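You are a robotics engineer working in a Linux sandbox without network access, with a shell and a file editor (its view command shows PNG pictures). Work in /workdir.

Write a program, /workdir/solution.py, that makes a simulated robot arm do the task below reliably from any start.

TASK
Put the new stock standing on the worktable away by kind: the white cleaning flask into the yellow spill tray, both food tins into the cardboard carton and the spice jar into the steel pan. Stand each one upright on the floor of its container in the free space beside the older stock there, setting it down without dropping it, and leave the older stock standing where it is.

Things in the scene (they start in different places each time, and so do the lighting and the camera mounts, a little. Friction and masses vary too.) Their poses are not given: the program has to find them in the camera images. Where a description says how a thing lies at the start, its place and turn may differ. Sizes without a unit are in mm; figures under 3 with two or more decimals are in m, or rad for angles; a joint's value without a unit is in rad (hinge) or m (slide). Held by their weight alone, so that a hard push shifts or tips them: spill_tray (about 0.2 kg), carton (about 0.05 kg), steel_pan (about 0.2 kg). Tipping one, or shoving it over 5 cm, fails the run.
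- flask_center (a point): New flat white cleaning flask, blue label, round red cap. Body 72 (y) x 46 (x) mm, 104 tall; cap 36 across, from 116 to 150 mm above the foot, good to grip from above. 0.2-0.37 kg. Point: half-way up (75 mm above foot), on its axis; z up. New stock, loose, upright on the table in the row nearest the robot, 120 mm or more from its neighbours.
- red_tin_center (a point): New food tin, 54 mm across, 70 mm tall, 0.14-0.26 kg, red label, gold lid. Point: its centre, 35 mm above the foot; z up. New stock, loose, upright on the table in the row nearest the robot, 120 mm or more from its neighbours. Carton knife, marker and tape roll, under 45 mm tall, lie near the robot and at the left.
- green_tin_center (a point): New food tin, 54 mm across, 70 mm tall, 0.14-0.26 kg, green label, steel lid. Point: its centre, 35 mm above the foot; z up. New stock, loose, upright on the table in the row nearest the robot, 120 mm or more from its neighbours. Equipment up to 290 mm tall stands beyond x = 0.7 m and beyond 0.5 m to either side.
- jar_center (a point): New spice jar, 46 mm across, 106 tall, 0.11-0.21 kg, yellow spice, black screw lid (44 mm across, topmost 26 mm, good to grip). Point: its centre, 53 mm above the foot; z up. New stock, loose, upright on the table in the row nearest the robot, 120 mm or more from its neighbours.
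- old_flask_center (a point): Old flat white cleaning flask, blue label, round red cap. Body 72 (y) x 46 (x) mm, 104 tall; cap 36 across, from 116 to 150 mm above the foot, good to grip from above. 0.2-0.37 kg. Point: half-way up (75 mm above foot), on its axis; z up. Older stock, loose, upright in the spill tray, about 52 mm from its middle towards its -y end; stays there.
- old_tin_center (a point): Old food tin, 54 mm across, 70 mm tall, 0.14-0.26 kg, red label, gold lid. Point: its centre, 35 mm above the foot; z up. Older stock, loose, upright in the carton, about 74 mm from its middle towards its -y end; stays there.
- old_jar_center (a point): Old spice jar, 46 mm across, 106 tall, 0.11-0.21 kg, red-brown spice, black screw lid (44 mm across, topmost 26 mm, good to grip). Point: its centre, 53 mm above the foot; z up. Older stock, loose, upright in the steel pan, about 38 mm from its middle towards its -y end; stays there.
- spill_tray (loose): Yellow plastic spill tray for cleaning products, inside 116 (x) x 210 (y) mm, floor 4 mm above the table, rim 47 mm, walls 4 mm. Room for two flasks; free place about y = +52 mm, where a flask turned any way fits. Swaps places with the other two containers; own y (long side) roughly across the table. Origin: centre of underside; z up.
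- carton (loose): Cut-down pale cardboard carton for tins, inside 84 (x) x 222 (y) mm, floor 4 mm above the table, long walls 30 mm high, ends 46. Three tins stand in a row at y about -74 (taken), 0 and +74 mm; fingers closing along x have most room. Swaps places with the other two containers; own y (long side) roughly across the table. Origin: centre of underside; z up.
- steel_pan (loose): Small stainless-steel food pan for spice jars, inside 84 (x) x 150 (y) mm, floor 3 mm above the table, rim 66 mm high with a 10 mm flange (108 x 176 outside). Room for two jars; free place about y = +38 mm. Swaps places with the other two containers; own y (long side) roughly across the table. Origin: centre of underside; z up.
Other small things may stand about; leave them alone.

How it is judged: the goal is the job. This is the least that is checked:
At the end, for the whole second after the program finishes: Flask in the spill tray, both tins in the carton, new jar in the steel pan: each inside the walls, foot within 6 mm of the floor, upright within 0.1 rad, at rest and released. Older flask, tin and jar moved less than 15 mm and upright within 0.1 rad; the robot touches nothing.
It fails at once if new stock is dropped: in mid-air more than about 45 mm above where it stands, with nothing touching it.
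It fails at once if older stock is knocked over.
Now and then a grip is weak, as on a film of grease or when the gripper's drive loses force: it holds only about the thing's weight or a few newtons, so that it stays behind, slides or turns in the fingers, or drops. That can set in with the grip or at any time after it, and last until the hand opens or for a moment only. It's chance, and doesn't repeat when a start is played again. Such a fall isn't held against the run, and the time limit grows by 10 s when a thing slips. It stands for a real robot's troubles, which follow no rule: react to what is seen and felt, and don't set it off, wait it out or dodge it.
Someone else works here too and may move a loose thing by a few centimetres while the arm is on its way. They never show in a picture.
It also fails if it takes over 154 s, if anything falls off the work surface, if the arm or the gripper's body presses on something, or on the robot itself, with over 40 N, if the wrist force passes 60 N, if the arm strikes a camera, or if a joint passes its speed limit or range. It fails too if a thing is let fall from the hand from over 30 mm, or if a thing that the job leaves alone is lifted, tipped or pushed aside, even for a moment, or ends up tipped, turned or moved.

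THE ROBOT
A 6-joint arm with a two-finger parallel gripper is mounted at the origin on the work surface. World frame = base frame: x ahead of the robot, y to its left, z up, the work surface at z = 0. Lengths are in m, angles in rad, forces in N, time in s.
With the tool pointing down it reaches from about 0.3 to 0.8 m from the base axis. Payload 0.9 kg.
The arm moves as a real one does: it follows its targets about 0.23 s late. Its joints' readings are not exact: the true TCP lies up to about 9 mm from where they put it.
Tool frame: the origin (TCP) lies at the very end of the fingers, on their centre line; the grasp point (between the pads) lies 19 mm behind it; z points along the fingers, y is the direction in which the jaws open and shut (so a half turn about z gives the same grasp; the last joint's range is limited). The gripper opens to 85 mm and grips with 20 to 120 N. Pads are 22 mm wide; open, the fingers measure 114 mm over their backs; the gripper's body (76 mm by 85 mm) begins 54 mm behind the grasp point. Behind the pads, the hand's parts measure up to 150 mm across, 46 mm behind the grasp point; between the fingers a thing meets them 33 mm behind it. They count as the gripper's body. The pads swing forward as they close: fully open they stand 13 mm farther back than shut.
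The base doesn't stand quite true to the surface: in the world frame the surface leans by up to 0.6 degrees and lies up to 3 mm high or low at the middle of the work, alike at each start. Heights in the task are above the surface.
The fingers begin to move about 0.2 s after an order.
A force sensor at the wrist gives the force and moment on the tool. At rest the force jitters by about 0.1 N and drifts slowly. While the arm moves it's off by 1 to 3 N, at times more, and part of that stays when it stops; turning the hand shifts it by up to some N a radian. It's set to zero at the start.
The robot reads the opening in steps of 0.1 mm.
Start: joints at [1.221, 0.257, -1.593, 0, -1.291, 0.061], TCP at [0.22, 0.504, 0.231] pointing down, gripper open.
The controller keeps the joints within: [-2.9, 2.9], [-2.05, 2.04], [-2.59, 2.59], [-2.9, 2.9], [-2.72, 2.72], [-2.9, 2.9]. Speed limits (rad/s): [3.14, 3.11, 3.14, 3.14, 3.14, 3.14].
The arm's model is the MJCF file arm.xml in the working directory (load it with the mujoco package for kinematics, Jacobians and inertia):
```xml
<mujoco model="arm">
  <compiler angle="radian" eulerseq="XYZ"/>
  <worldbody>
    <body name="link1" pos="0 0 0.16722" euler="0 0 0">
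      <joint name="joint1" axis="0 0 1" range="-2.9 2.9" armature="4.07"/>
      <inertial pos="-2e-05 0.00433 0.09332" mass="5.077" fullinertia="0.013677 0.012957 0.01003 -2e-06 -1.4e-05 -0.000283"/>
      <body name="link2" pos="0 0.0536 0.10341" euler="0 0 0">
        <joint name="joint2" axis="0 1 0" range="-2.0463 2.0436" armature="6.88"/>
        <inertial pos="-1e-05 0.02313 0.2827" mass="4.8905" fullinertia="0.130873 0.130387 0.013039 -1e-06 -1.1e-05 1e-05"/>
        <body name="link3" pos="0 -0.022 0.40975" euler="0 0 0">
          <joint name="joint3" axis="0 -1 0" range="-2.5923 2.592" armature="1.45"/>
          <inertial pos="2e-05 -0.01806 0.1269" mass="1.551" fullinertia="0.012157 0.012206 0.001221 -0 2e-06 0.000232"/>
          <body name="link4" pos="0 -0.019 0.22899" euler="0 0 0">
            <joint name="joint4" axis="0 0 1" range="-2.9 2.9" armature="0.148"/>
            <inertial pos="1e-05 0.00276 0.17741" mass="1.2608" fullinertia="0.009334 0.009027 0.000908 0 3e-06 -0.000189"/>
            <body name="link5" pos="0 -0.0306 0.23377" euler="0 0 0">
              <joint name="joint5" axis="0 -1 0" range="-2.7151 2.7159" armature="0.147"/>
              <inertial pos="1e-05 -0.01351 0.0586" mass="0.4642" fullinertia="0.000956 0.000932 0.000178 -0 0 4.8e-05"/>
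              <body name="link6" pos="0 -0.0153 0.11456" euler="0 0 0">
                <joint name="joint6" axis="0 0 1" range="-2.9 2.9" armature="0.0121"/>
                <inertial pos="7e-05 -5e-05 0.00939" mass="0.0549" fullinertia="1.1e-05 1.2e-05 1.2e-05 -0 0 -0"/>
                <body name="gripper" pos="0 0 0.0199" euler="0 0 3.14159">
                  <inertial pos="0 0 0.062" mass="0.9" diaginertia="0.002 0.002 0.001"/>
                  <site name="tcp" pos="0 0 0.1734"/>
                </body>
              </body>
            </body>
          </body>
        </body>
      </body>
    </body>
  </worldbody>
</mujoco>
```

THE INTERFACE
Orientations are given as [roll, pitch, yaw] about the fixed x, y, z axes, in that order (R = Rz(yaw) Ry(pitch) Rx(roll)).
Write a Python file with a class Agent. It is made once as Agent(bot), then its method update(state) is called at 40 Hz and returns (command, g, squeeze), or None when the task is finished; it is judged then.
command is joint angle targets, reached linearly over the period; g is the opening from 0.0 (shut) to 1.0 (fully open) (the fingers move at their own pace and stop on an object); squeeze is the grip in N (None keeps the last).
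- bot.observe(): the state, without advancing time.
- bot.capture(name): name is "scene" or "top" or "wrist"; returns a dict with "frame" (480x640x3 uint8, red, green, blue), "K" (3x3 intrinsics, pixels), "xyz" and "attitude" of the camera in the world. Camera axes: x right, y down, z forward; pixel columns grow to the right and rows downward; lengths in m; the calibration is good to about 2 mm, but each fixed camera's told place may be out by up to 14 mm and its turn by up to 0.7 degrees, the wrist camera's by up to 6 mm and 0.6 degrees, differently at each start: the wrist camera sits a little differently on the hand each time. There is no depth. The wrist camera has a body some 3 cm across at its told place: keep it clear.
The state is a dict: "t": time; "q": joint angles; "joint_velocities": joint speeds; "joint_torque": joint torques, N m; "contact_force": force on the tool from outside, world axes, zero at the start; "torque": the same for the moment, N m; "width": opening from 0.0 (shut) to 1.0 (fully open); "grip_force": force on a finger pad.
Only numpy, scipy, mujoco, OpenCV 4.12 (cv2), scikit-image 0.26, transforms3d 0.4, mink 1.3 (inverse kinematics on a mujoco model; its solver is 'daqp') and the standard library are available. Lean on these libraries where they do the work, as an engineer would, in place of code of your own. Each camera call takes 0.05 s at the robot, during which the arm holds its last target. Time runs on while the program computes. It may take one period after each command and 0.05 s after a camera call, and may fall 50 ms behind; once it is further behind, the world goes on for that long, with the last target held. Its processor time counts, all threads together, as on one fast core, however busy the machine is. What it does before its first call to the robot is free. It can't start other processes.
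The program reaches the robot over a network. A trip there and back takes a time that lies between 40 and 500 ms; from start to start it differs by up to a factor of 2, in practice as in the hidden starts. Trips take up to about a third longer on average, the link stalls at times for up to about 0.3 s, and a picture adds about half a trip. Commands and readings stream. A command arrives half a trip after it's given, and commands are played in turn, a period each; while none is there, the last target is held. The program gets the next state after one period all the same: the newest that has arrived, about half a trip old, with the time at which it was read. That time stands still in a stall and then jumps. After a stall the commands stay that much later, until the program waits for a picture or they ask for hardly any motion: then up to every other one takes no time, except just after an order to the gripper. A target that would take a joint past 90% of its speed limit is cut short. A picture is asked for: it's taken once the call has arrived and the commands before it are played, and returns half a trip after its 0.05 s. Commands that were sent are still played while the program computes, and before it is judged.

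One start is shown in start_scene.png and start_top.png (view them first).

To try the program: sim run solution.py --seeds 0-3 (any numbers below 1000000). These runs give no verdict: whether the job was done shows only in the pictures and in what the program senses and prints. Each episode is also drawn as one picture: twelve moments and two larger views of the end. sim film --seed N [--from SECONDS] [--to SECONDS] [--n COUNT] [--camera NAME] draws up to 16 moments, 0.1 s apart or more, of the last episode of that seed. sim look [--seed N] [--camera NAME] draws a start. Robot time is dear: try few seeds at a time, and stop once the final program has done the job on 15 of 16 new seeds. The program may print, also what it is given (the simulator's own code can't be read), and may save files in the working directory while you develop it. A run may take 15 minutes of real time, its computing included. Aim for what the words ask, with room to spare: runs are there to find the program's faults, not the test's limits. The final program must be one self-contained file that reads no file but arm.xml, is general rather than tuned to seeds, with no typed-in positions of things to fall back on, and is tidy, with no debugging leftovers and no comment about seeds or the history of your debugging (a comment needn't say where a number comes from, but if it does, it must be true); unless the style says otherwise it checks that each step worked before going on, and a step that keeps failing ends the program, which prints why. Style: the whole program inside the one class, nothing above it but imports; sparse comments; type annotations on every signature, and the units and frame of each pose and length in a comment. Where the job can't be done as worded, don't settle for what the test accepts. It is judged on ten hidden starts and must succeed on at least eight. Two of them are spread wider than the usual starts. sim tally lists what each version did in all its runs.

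View /workdir/start_scene.png

View /workdir/start_top.png

```bash
cd /workdir; ls -la; cat arm.xml; sim --help; sim run --help; sim look --help; sim film --help; nproc; python -V
```

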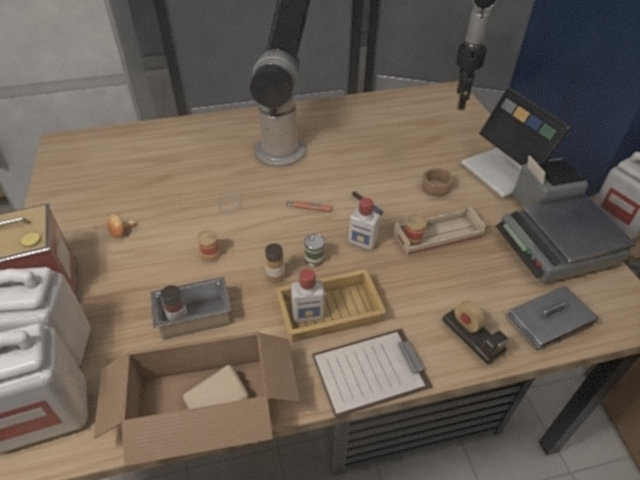

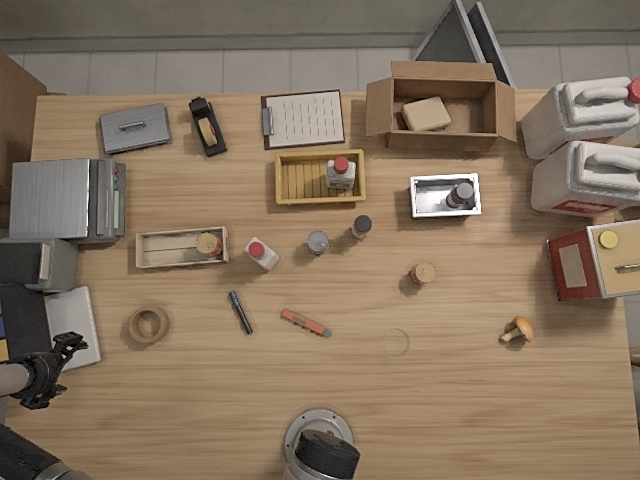

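```text
total 820
drwxr-xr-x  3 agent agent   4096 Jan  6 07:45 .
drwxr-xr-x 23 root  root    4096 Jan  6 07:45 ..
-rw-r--r--  1 agent agent   2078 Jan  1  1970 arm.xml
drwxr-xr-x  2 agent agent   4096 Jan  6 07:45 pics
-rw-r--r--  1 agent agent 408385 Jan  1  1970 start_scene.png
-rw-r--r--  1 agent agent 413345 Jan  1  1970 start_top.png
<mujoco model="arm">
  <compiler angle="radian" eulerseq="XYZ"/>
  <worldbody>
    <body name="link1" pos="0 0 0.16722" euler="0 0 0">
      <joint name="joint1" axis="0 0 1" range="-2.9 2.9" armature="4.07"/>
      <inertial pos="-2e-05 0.00433 0.09332" mass="5.077" fullinertia="0.013677 0.012957 0.01003 -2e-06 -1.4e-05 -0.000283"/>
      <body name="link2" pos="0 0.0536 0.10341" euler="0 0 0">
        <joint name="joint2" axis="0 1 0" range="-2.0463 2.0436" armature="6.88"/>
        <inertial pos="-1e-05 0.02313 0.2827" mass="4.8905" fullinertia="0.130873 0.130387 0.013039 -1e-06 -1.1e-05 1e-05"/>
        <body name="link3" pos="0 -0.022 0.40975" euler="0 0 0">
          <joint name="joint3" axis="0 -1 0" range="-2.5923 2.592" armature="1.45"/>
          <inertial pos="2e-05 -0.01806 0.1269" mass="1.551" fullinertia="0.012157 0.012206 0.001221 -0 2e-06 0.000232"/>
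          <body name="link4" pos="0 -0.019 0.22899" euler="0 0 0">
            <joint name="joint4" axis="0 0 1" range="-2.9 2.9" armature="0.148"/>
            <inertial pos="1e-05 0.00276 0.17741" mass="1.2608" fullinertia="0.009334 0.009027 0.000908 0 3e-06 -0.000189"/>
            <body name="link5" pos="0 -0.0306 0.23377" euler="0 0 0">
              <joint name="joint5" axis="0 -1 0" range="-2.7151 2.7159" armature="0.147"/>
              <inertial pos="1e-05 -0.01351 0.0586" mass="0.4642" fullinertia="0.000956 0.000932 0.000178 -0 0 4.8e-05"/>
              <body name="link6" pos="0 -0.0153 0.11456" euler="0 0 0">
                <joint name="joint6" axis="0 0 1" range="-2.9 2.9" armature="0.0121"/>
                <inertial pos="7e-05 -5e-05 0.00939" mass="0.0549" fullinertia="1.1e-05 1.2e-05 1.2e-05 -0 0 -0"/>
                <body name="gripper" pos="0 0 0.0199" euler="0 0 3.14159">
                  <inertial pos="0 0 0.062" mass="0.9" diaginertia="0.002 0.002 0.001"/>
                  <site name="tcp" pos="0 0 0.1734"/>
                </body>
              </body>
            </body>
          </body>
        </body>
      </body>
    </body>
  </worldbody>
</mujoco>usage: sim [-h] {run,look,film,tally} ...

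positional arguments:
  {run,look,film,tally}

options:
  -h, --help            show this help message and exit
usage: sim run [-h] [--seeds SEEDS] [--film] program

positional arguments:
  program

options:
  -h, --help     show this help message and exit
  --seeds SEEDS
  --film
usage: sim look [-h] [--seed SEED] [--camera CAMERA]

options:
  -h, --help       show this help message and exit
  --seed SEED
  --camera CAMERA
usage: sim film [-h] [--seed SEED] [--from START] [--to STOP] [--n N]
                [--camera CAMERA]

options:
  -h, --help       show this help message and exit
  --seed SEED
  --from START
  --to STOP
  --n N
  --camera CAMERA
4
Python 3.13.15
```

```bash
cd /workdir; sim look --seed 1; sim look --seed 2 --camera top; sim look --seed 3 --camera wrist; sim tally; ls -la pics
```

```text
picture: /workdir/pics/look_1.png
picture: /workdir/pics/look_2.png
picture: /workdir/pics/look_3.png
no runs yet
total 1252
drwxr-xr-x 2 agent agent   4096 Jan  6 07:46 .
drwxr-xr-x 3 agent agent   4096 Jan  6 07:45 ..
-rw-r--r-- 1 agent agent 420126 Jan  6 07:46 look_1.png
-rw-r--r-- 1 agent agent 423049 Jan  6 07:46 look_2.png
-rw-r--r-- 1 agent agent 424030 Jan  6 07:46 look_3.png
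```

View /workdir/pics/look_1.png

View /workdir/pics/look_2.png

View /workdir/pics/look_3.png

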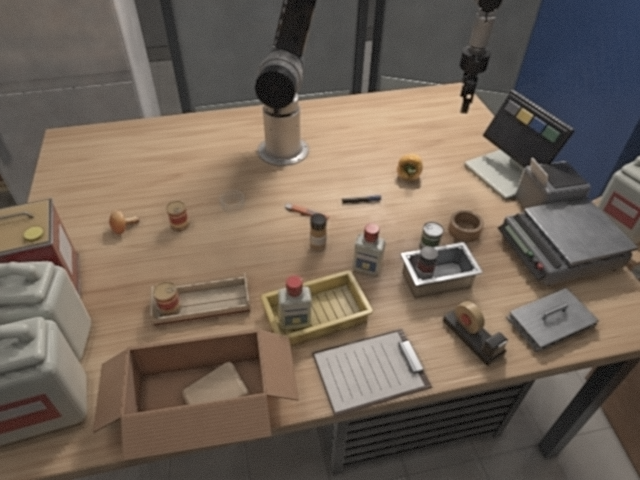

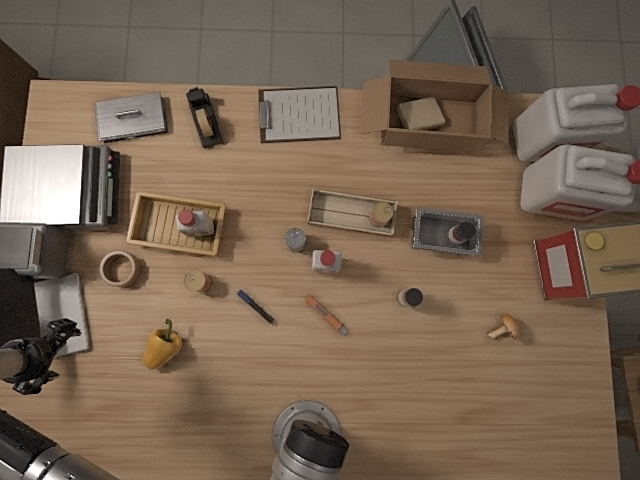

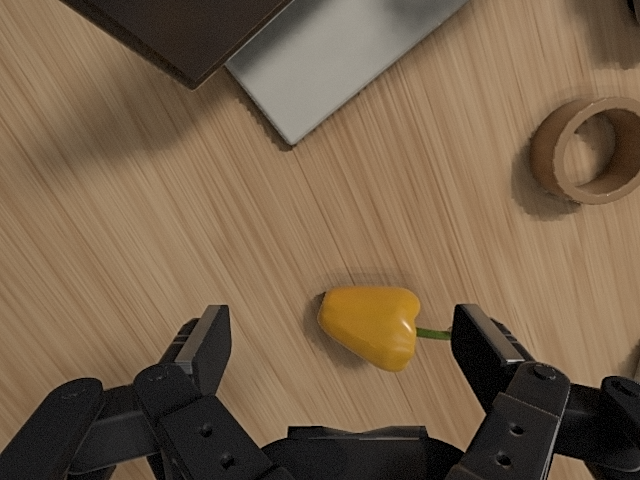

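```bash
mkdir -p /workdir/dev/data; cd /workdir; cat > dev/probe.py <<'E'
import numpy as np, mujoco, pickle, time, os
class Agent:
    def __init__(s, bot):
        s.bot=bot; s.m=mujoco.MjModel.from_xml_path('arm.xml'); s.d=mujoco.MjData(s.m)
        np.set_printoptions(precision=4,suppress=True)
        st=bot.observe(); print(st, os.getcwd())
        s.d.qpos[:]=st['q']; mujoco.mj_kinematics(s.m,s.d)
        p=s.d.site_xpos[0].copy(); R=s.d.site_xmat[0].reshape(3,3).copy(); print(p,R)
        from transforms3d.euler import euler2mat
        for n in ['top','scene','wrist']:
            c=bot.capture(n); print(n,c['K'],c['xyz'],c['attitude'],c.keys(), bot.observe()['t'])
        print(R.T@(np.array(c['xyz'])-p)); print(R.T@euler2mat(*c['attitude']))
        s.n=0; s.q=st['q']
    def update(s,st):
        s.n+=1
        print(s.n,st['t'],st['width'],st['grip_force'],st['contact_force'])
        if s.n>50: return None
        return s.q,0.0,40
E
sim run dev/probe.py --seeds 0
```

```text
seed 0: ran (3.86 s)
  peaks (forces smoothed over 0.04 s; joint_speed as a share of its limit): {'wrist_N': 0.08, 'joint_speed': 0.0}
  printed:
    {'t': 0.0, 'q': array([ 1.2206,  0.2577, -1.594 ,  0.0001, -1.2911,  0.0606]), 'joint_velocities': array([ 0.0013, -0.0006, -0.0025, -0.001 , -0.0017, -0.0002]), 'joint_torque': array([ -0.1989, -26.2179,  12.8445,  -0.5941,  -0.0168,   0.0045]), 'contact_force': array([0., 0., 0.]), 'torque': array([-0.    , -0.0004,  0.0003]), 'grip_force': 0.0, 'width': 1.0000819672131147} /workdir
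    [0.2195 0.504  0.2307] [[ 0.3993  0.9168 -0.0004]
     [ 0.9168 -0.3993 -0.001 ]
     [-0.0011  0.     -1.    ]]
    top [[457.8671   0.     324.2979]
     [  0.     457.8671 235.7271]
     [  0.       0.       1.    ]] [ 0.3407 -0.0316  1.2067] [-2.9937 -0.0025 -1.5838] dict_keys(['frame', 'K', 'xyz', 'attitude']) 0.2667
    scene [[509.7519   0.     311.1262]
     [  0.     509.7519 237.6044]
     [  0.       0.       1.    ]] [ 1.415  -0.2055  1.0452] [-2.3666 -0.0062  1.3763] dict_keys(['frame', 'K', 'xyz', 'attitude']) 0.6833
    wrist [[373.1627   0.     321.7735]
     [  0.     373.1627 234.1922]
     [  0.       0.       1.    ]] [0.2442 0.5761 0.3732] [ 2.8357 -0.0001 -0.4095] dict_keys(['frame', 'K', 'xyz', 'attitude']) 1.05
    [ 0.0758 -0.0062 -0.1426]
    [[ 0.0013 -0.9539 -0.3001]
     [ 1.      0.0012  0.0005]
     [-0.0001 -0.3001  0.9539]]
    1 1.05 1.0000819672131147 0.0 [-0.053  -0.1783 -0.0551]
    2 1.125 1.0000819672131147 0.0 [-0.0483 -0.0894 -0.0082]
    3 1.15 1.0000819672131147 0.0 [ 0.0635 -0.0416 -0.0551]
    4 1.1667 1.0000819672131147 0.0 [ 0.0099  0.0612 -0.0966]
    5 1.1917 1.0000819672131147 0.0 [-0.083  -0.1431  0.0559]
    6 1.2167 1.0000819672131147 0.0 [ 0.0121 -0.0112  0.0043]
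    7 1.2417 1.0000819672131147 0.0 [-0.0124  0.0115 -0.0064]
    8 1.2667 1.0000819672131147 0.0 [ 0.1617  0.0527 -0.1719]
    9 1.2917 1.0000819672131147 0.0 [ 0.082  -0.1581 -0.0224]
    10 1.3167 1.0000819672131147 0.0 [ 0.0384 -0.0787 -0.0946]
    11 1.325 1.0000819672131147 0.0 [ 0.0434 -0.103  -0.0134]
    12 1.35 1.0000819672131147 0.0 [ 0.1372 -0.2357  0.112 ]
    13 1.375 1.0000819672131147 0.0 [ 0.1685 -0.1085  0.0522]
    14 1.4 1.0000819672131147 0.0 [ 0.1031 -0.0163 -0.0465]
    15 1.4083 1.0000819672131147 0.0 [0.2662 0.0132 0.0608]
    16 1.4333 1.0000819672131147 0.0 [ 0.0383 -0.1908  0.103 ]
    17 1.4583 1.0000819672131147 0.0 [-0.0034 -0.0917 -0.1868]
    18 1.5083 1.0000819672131147 0.0 [ 0.1718  0.0255 -0.0247]
    19 1.5333 0.9828688524590163 0.0 [0.0148 0.0521 0.0195]
    20 1.5583 0.9484426229508196 0.0 [-0.0478 -0.1351 -0.1758]
    21 1.5667 0.934672131147541 0.0 [ 0.0223 -0.1311 -0.0421]
    22 1.5833 0.9088524590163933 0.0 [0.1765 0.0789 0.152 ]
    23 1.6083 0.870983606557377 0.0 [0.0963 0.0266 0.0329]
    24 1.6333 0.8296721311475409 0.0 [ 0.0018 -0.1092  0.1744]
    25 1.7 0.7195081967213115 0.0 [ 0.1708 -0.0814 -0.0681]
    26 1.725 0.6764754098360655 0.0 [ 0.0516  0.1057 -0.0902]
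    27 1.7333 0.6627049180327869 0.0 [ 0.0006 -0.0031 -0.079 ]
    28 1.7333 0.6627049180327869 0.0 [ 0.0006 -0.0031 -0.079 ]
    29 1.7583 0.6196721311475409 0.0 [ 0.1779 -0.1606 -0.0465]
    30 1.7833 0.5749180327868851 0.0 [-0.1906  0.0054 -0.1473]
    31 1.8083 0.5301639344262294 0.0 [ 0.1672  0.0886 -0.0515]
    32 1.8333 0.48368852459016387 0.0 [ 0.1072 -0.0718 -0.196 ]
    33 1.8583 0.4389344262295081 0.0 [-0.0093 -0.1847 -0.1182]
    34 1.8833 0.39245901639344255 0.0 [ 0.2315 -0.0139  0.0085]
    35 1.9333 0.29950819672131146 0.0 [ 0.1927  0.0653 -0.0155]
    36 1.9583 0.2530327868852459 0.0 [ 0.1335 -0.0597 -0.0694]
    37 1.9917 0.18934426229508197 0.0 [ 0.1517  0.1507 -0.0561]
    38 2.0167 0.14459016393442622 0.0 [0.1227 0.0624 0.0114]
    39 2.0417 0.09811475409836064 0.0 [ 0.0836 -0.056  -0.121 ]
    40 2.075 0.03959016393442623 0.0 [ 0.2554  0.0186 -0.1521]
    41 2.1 0.006885245901639344 0.0 [ 0.1523 -0.0287 -0.0702]
    42 2.125 0.001721311475409836 0.0 [ 0.0545 -0.0152 -0.145 ]
    43 2.1417 0.0 0.0 [0.2686 0.1021 0.0009]
    44 2.1417 0.0 0.0 [0.2686 0.1021 0.0009]
    45 2.1583 0.0 0.0 [ 0.0355  0.1448 -0.0592]
    46 2.1833 0.0 0.0 [0.0518 0.172  0.0178]
    47 2.2083 0.0 0.0 [-0.0831  0.1158 -0.0458]
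    48 2.2583 0.0 0.0 [ 0.1762  0.0412 -0.1609]
    49 2.2833 0.0 0.0 [ 0.0395 -0.1006 -0.1009]
    50 2.3083 0.0 0.0 [ 0.1091  0.0858 -0.1423]
    51 2.3417 0.0 0.0 [ 0.2076  0.0827 -0.077 ]
seed 0 drawn, picture: /workdir/pics/film_1_0.png
1 run
```

```bash
cd /workdir; cat > dev/survey.py <<'E'
import numpy as np, mujoco, pickle, time, os, mink
from transforms3d.euler import euler2mat
class Agent:
    def __init__(s, bot):
        s.bot=bot; s.m=mujoco.MjModel.from_xml_path('arm.xml'); s.cfg=mink.Configuration(s.m)
        s.task=mink.FrameTask('tcp','site',1.0,1.0)
        s.st=bot.observe(); s.q=s.st['q'].copy(); s.cfg.update(s.q)
        T=s.cfg.get_transform_frame_to_world('tcp','site').as_matrix()
        s.p=np.r_[T[:3,3],np.arctan2(T[1,0],T[0,0])]
        s.shots=[]; s.log=[]; s.g=1.0; s.gen=s.run()
    def ik(s,p):
        R=euler2mat(np.pi,0,p[3])
        s.task.set_target(mink.SE3.from_rotation_and_translation(mink.SO3.from_matrix(R),p[:3]))
        for _ in range(3):
            s.cfg.integrate_inplace(mink.solve_ik(s.cfg,[s.task],1.0,'daqp',1e-8),1.0)
        return s.cfg.q.copy()
    def move(s,p):
        p=np.array(p,float); a=s.p.copy()
        T=max(0.5,np.linalg.norm(p[:3]-a[:3])/0.28,abs(p[3]-a[3])/1.0); n=int(T*40)
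        for i in range(1,n+1):
            u=i/n; s.p=a+(p-a)*(10*u**3-15*u**4+6*u**5); s.q=s.ik(s.p); yield
        for i in range(20): yield
    def shot(s,n):
        c=s.bot.capture(n); c['name']=n; c['st']=s.bot.observe(); c['cmd']=s.p.copy(); c['qc']=s.q.copy(); s.shots.append(c)
    def run(s):
        s.shot('top'); s.shot('scene'); s.shot('wrist')
        yield from s.move([s.p[0],s.p[1],0.33,s.p[3]])
        for y in (0.25,0,-0.25):
            yield from s.move([0.5,y,0.32,0]); s.shot('wrist')
        for y in (-0.25,0.0,0.2):
            yield from s.move([0.48,y,0.21,np.pi/2]); s.shot('wrist')
        k=len(os.listdir('dev/data'))
        pickle.dump((s.shots,s.log),open(f'dev/data/s_{int(abs(s.shots[0]["xyz"][0])*1e6)}.pkl','wb'))
        print(int(abs(s.shots[0]["xyz"][0])*1e6))
    def update(s,st):
        s.st=st; s.log.append((st,s.q.copy()))
        try: next(s.gen)
        except StopIteration: return None
        return s.q,s.g,None
E
sim run dev/survey.py --seeds 0-5; ls dev/data
```

```text
seed 0: ran (15.17 s)
  peaks (forces smoothed over 0.04 s; joint_speed as a share of its limit): {'wrist_N': 1.37, 'joint_speed': 0.54}
  printed:
    340742
seed 1: ran (14.27 s)
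  peaks (forces smoothed over 0.04 s; joint_speed as a share of its limit): {'wrist_N': 1.3, 'joint_speed': 0.55}
  printed:
    313491
seed 2: ran (14.45 s)
  peaks (forces smoothed over 0.04 s; joint_speed as a share of its limit): {'wrist_N': 1.37, 'joint_speed': 0.55}
  printed:
    332077
seed 3: ran (14.9 s)
  peaks (forces smoothed over 0.04 s; joint_speed as a share of its limit): {'wrist_N': 1.36, 'joint_speed': 0.52}; upsets: ['flask was moved 25 mm at 11.3 s']
  printed:
    344167
seed 4: ran (13.99 s)
  peaks (forces smoothed over 0.04 s; joint_speed as a share of its limit): {'wrist_N': 1.37, 'joint_speed': 0.55}
  printed:
    316187
seed 5: ran (14.62 s)
  peaks (forces smoothed over 0.04 s; joint_speed as a share of its limit): {'wrist_N': 1.36, 'joint_speed': 0.55}
  printed:
    327496
seed 0 drawn, picture: /workdir/pics/film_7_0.png
seed 1 drawn, picture: /workdir/pics/film_7_1.png
seed 2 drawn, picture: /workdir/pics/film_7_2.png
seed 3 drawn, picture: /workdir/pics/film_7_3.png
seed 4 drawn, picture: /workdir/pics/film_7_4.png
seed 5 drawn, picture: /workdir/pics/film_7_5.png
6 run
s_313491.pkl
s_316187.pkl
s_327496.pkl
s_332077.pkl
s_340742.pkl
s_344167.pkl
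```

```bash
cd /workdir/dev; i=0; for n in 340742 313491 332077 344167 316187 327496; do mv data/s_$n.pkl data/survey$i.pkl; i=$((i+1)); done
cat > mont.py <<'E'
import pickle,cv2,numpy as np,sys
def mont(ims,cols,path,scale=1):
    ims=list(ims)
    while len(ims)%cols: ims.append(np.zeros_like(ims[0]))
    M=np.vstack([np.hstack(ims[i:i+cols]) for i in range(0,len(ims),cols)])
    if scale!=1: M=cv2.resize(M,None,fx=scale,fy=scale,interpolation=cv2.INTER_AREA if scale<1 else cv2.INTER_CUBIC)
    cv2.imwrite(path,M[...,::-1])
if __name__=='__main__':
  for k in range(6):
    sh,_=pickle.load(open(f'data/survey{k}.pkl','rb'))
    mont([s['frame'] for s in sh],3,f'm{k}.png')
E
python mont.py
```

View /workdir/dev/m0.png

View /workdir/dev/m3.png

View /workdir/dev/m4.png

View /workdir/dev/m5.png

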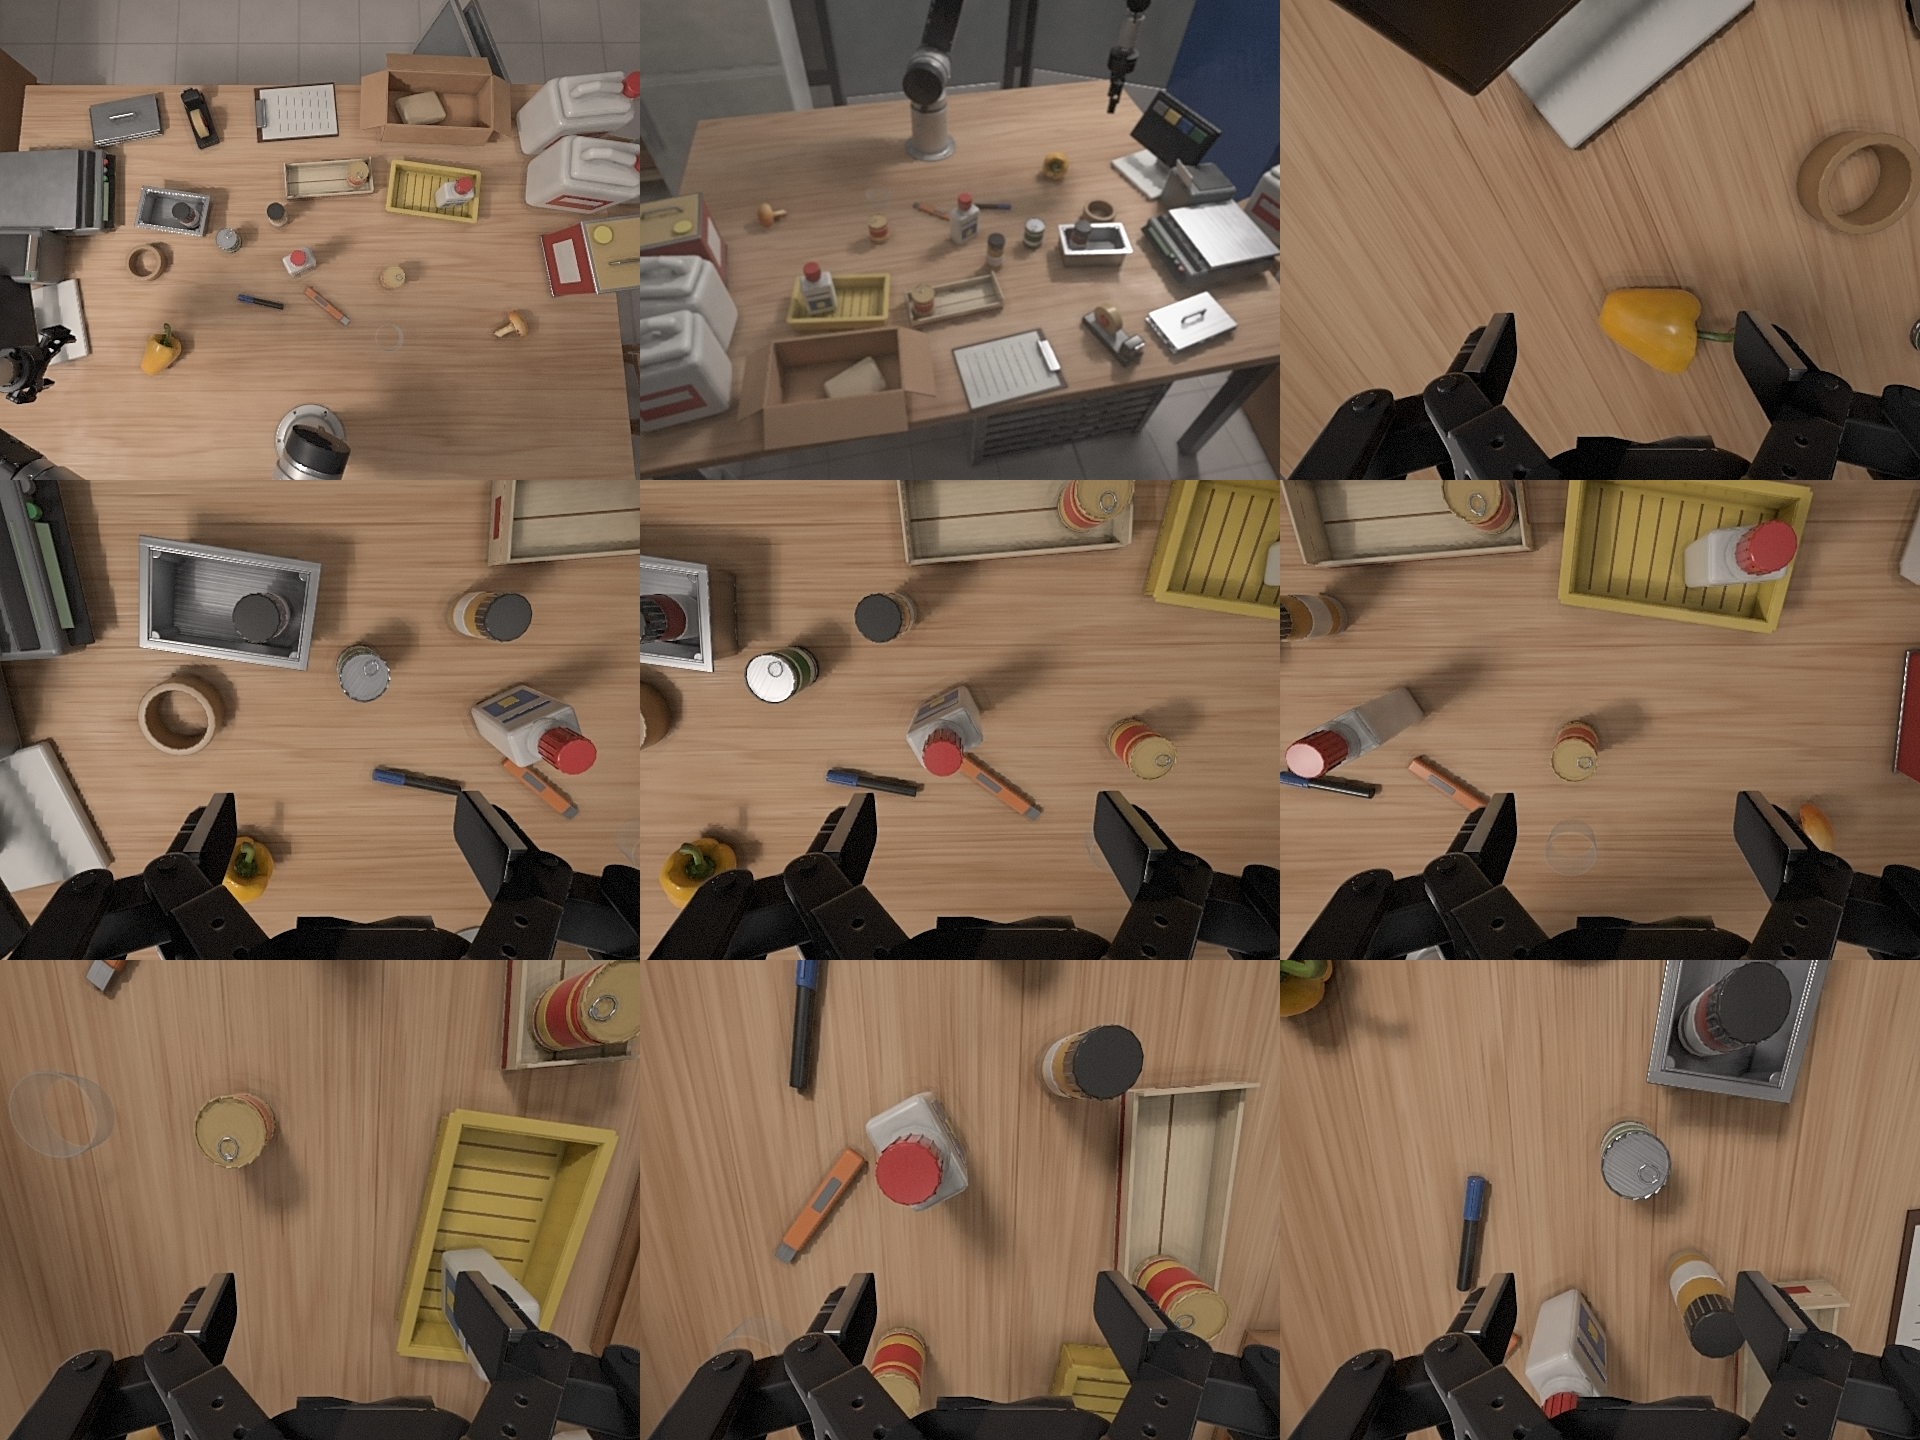

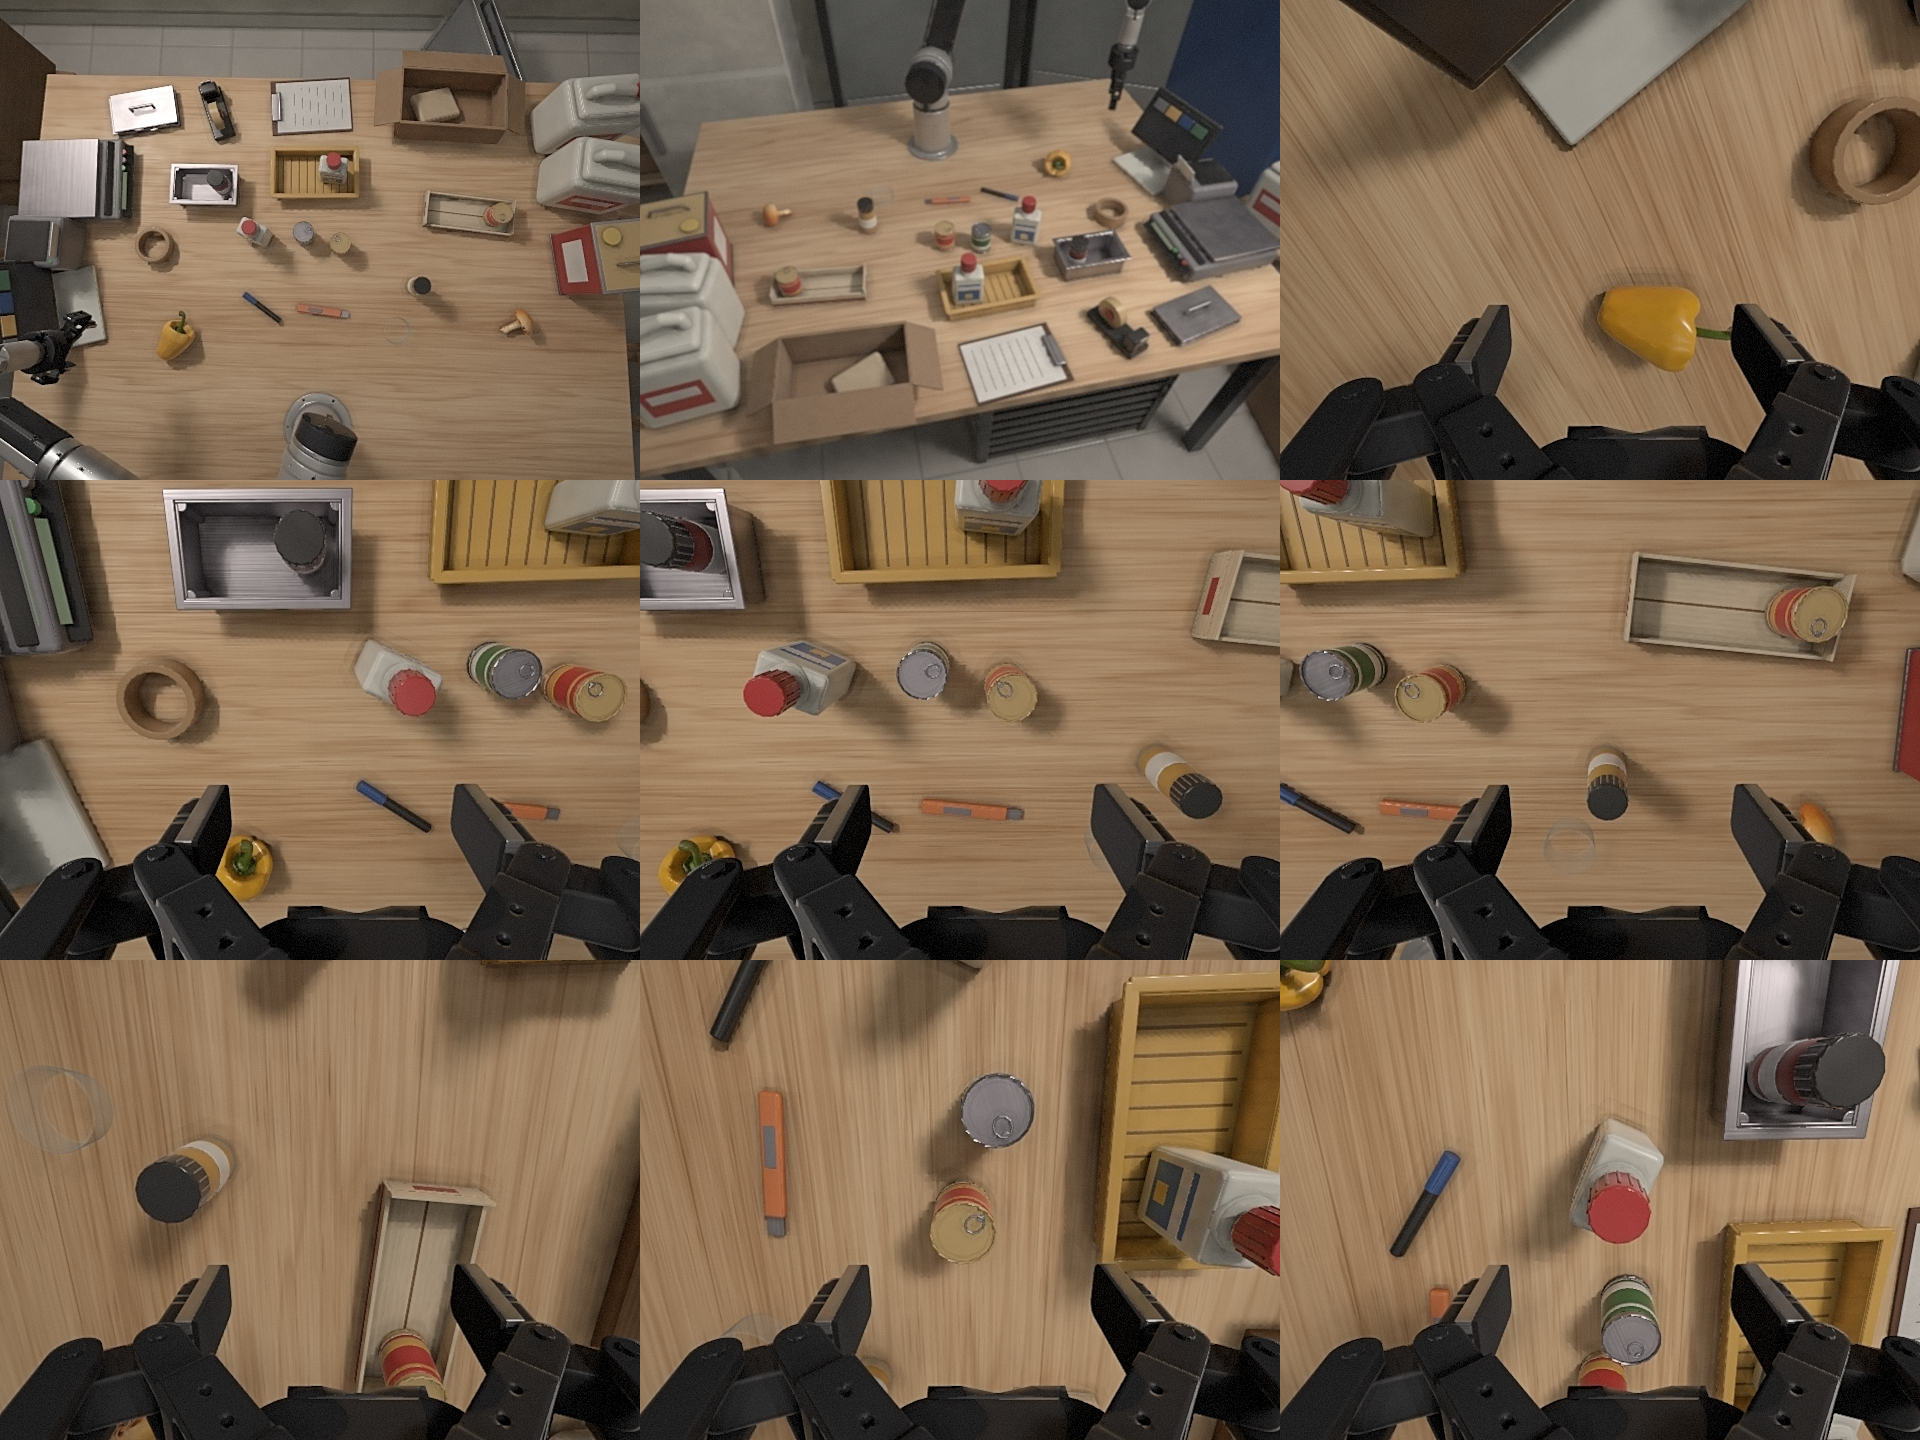

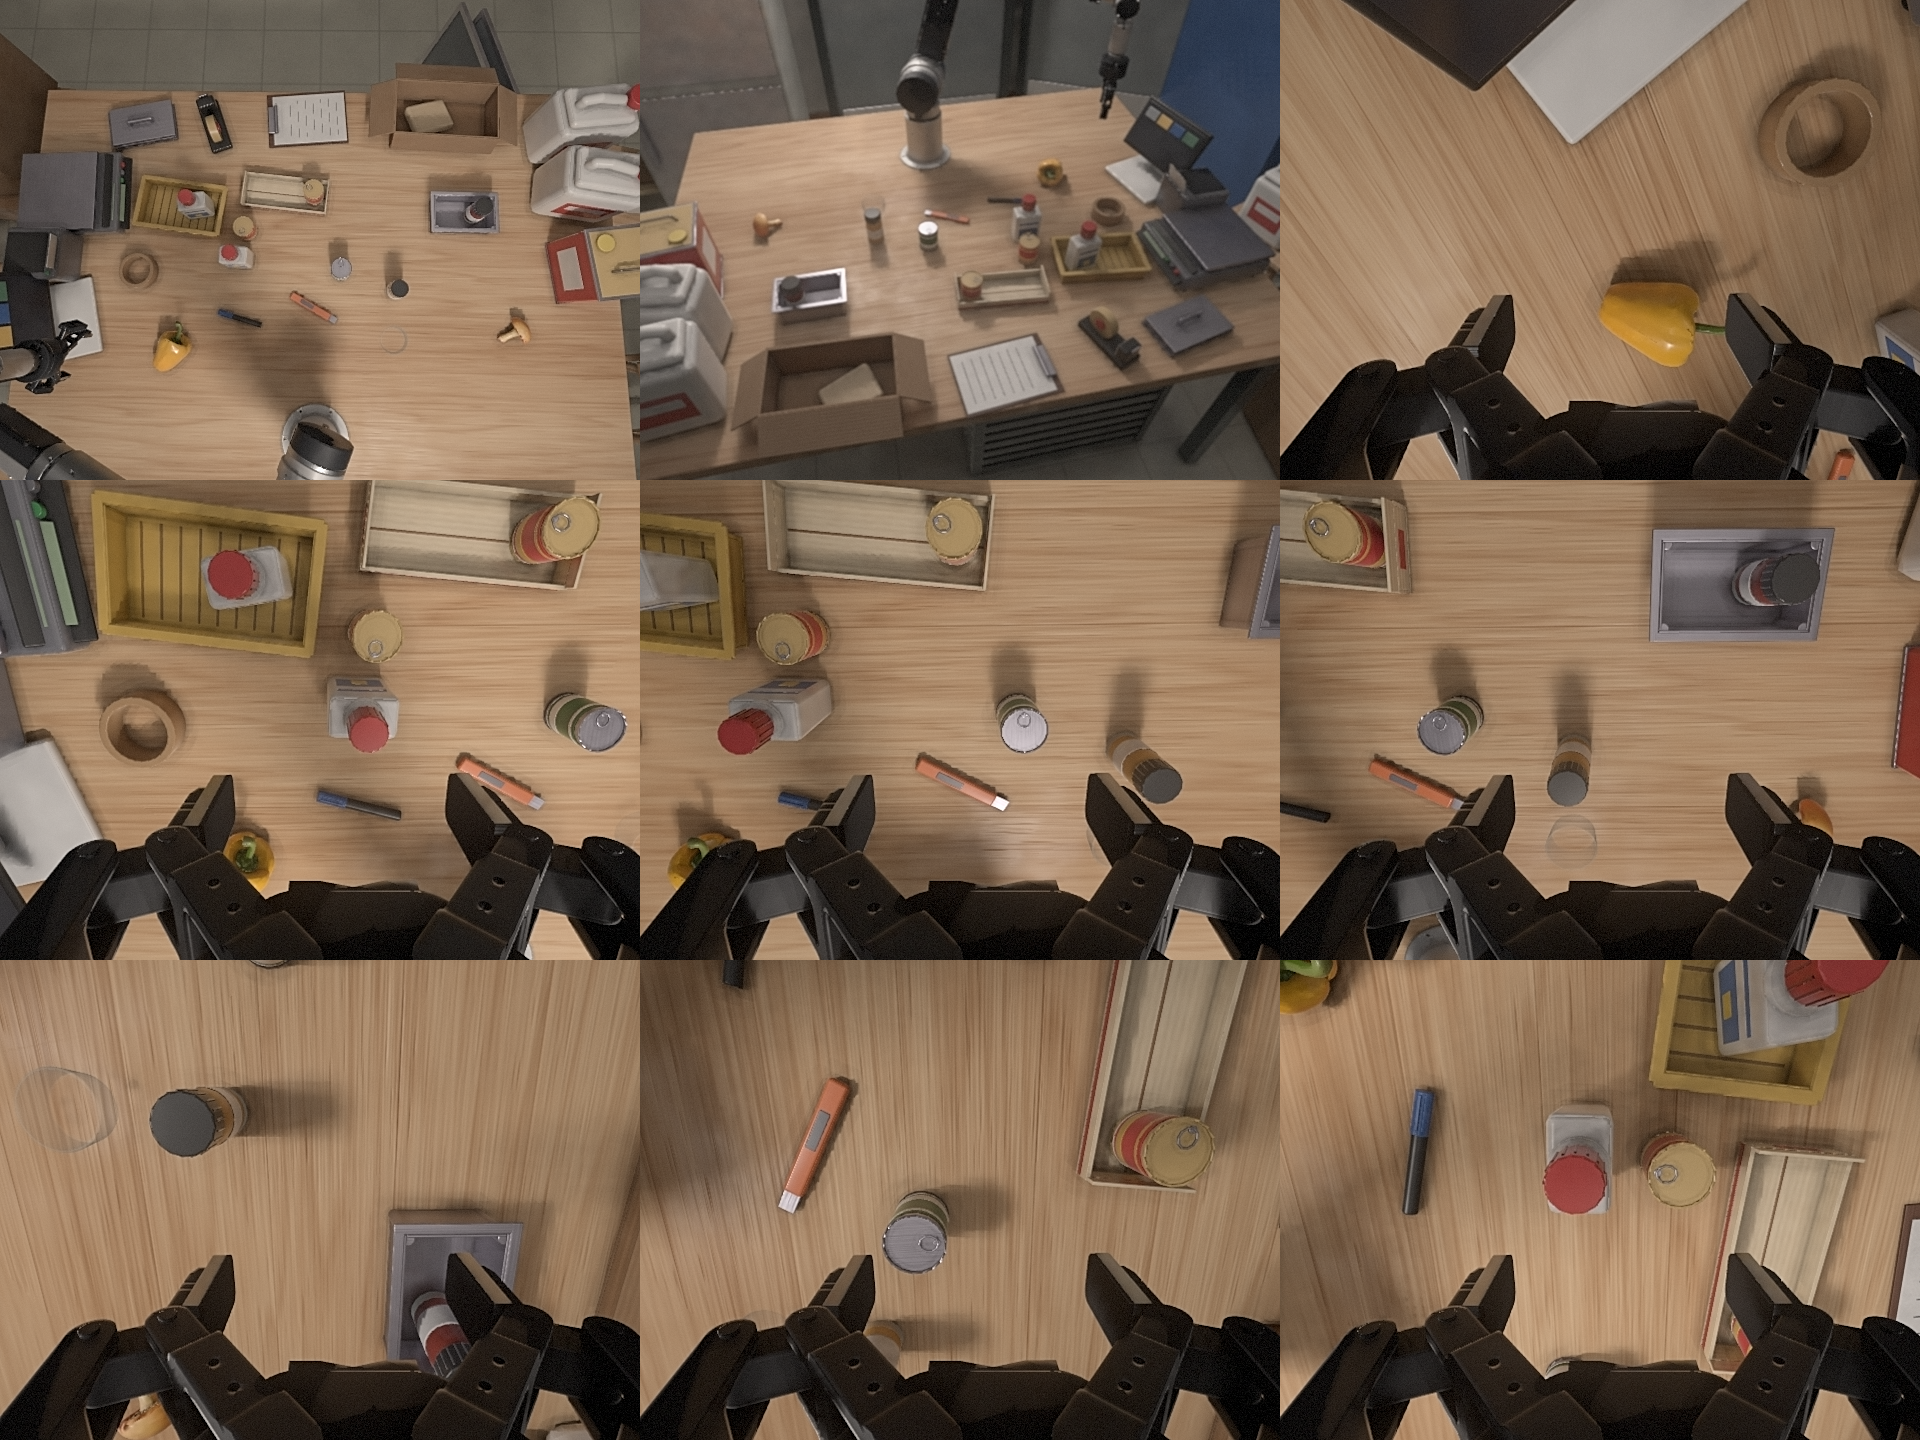

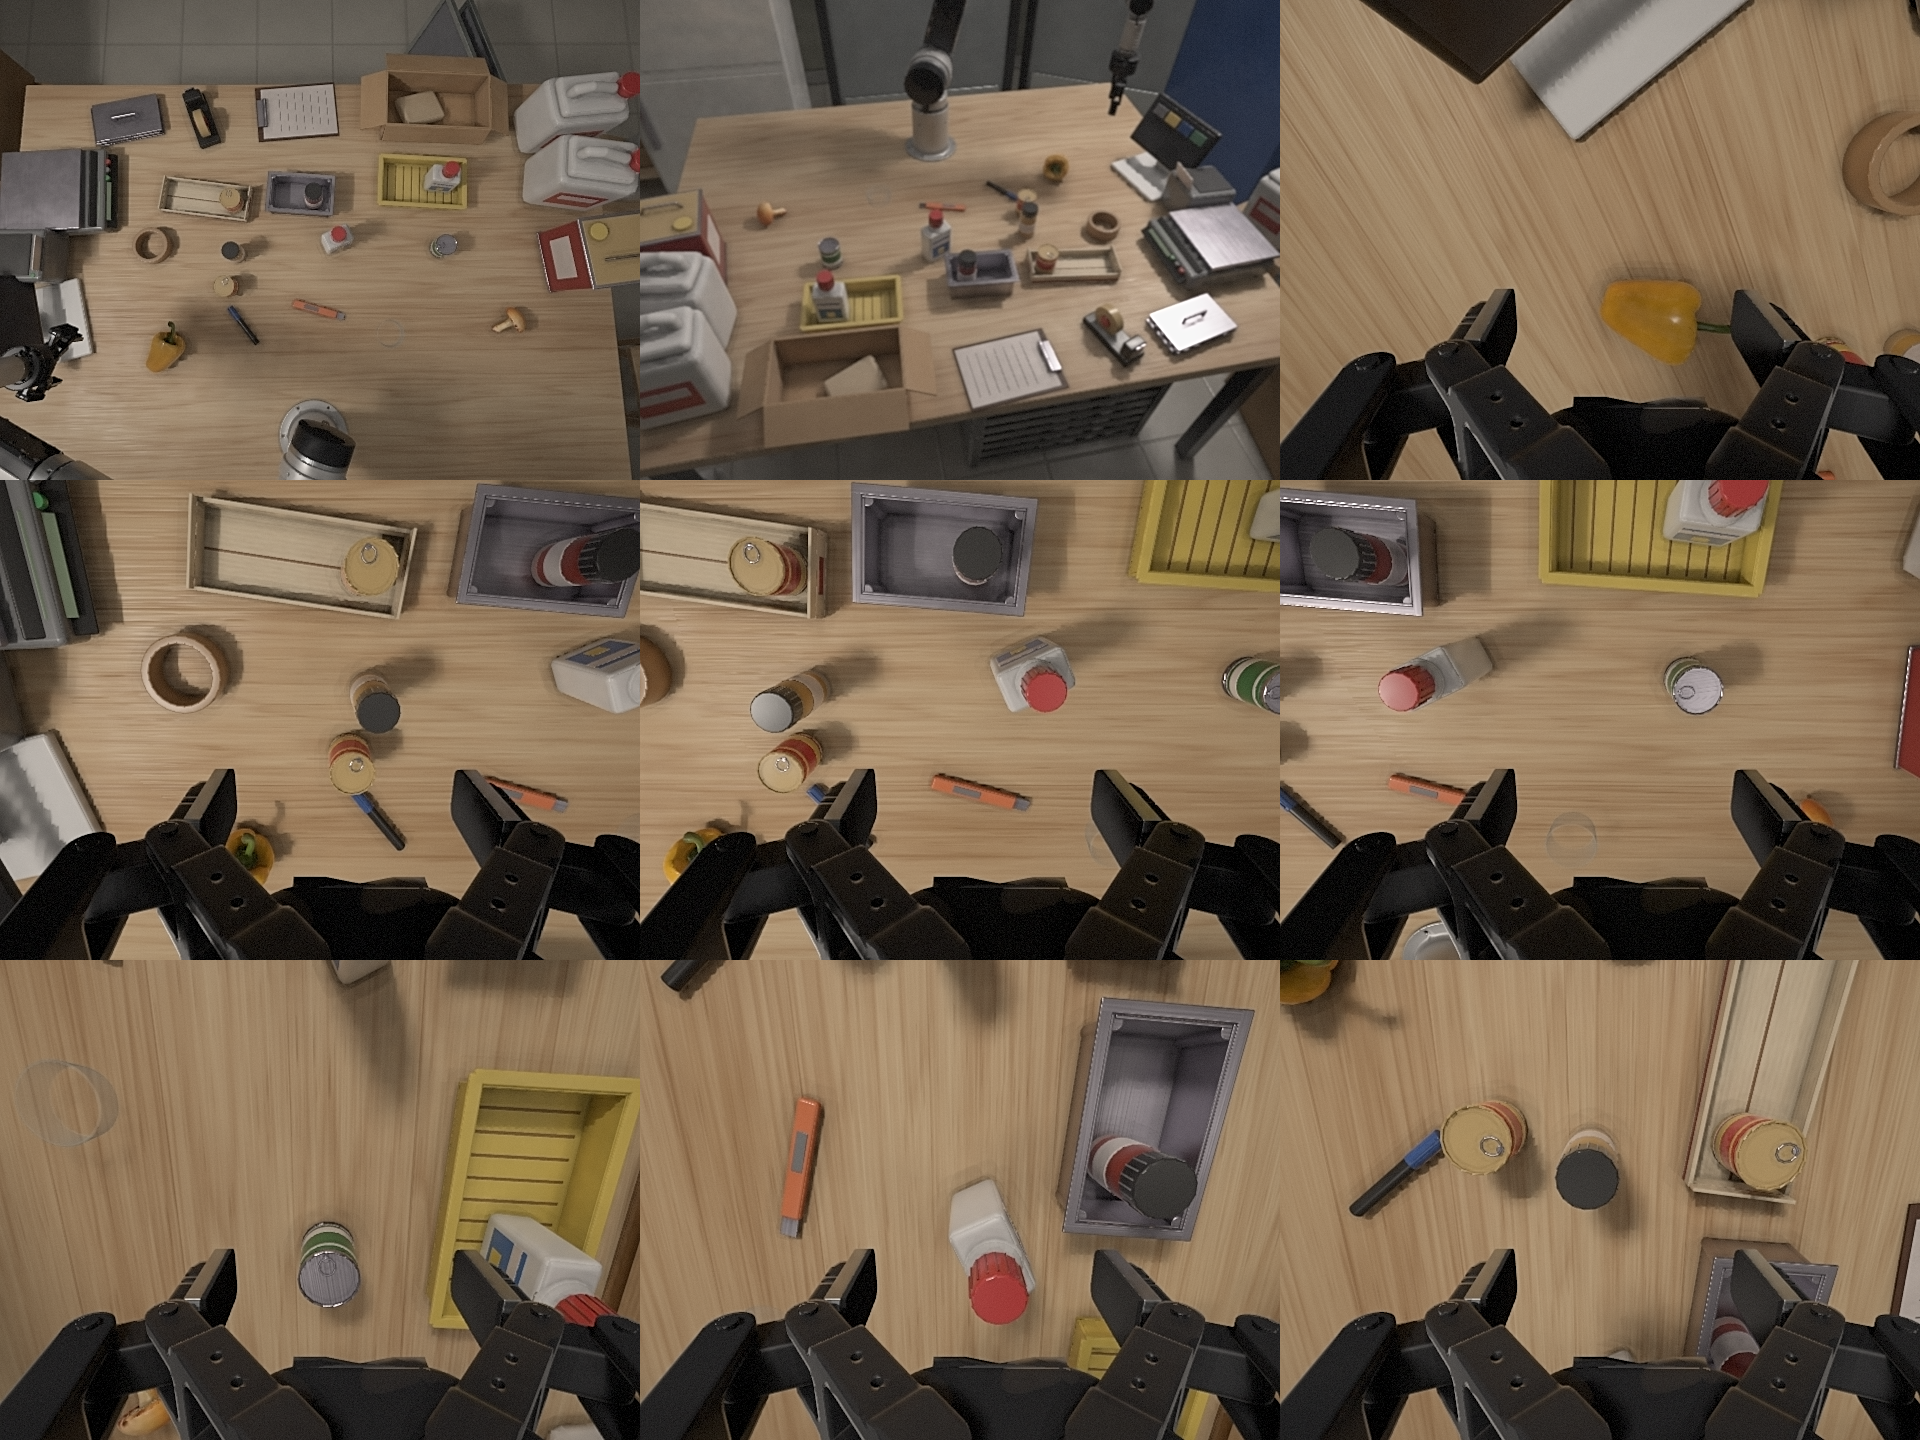

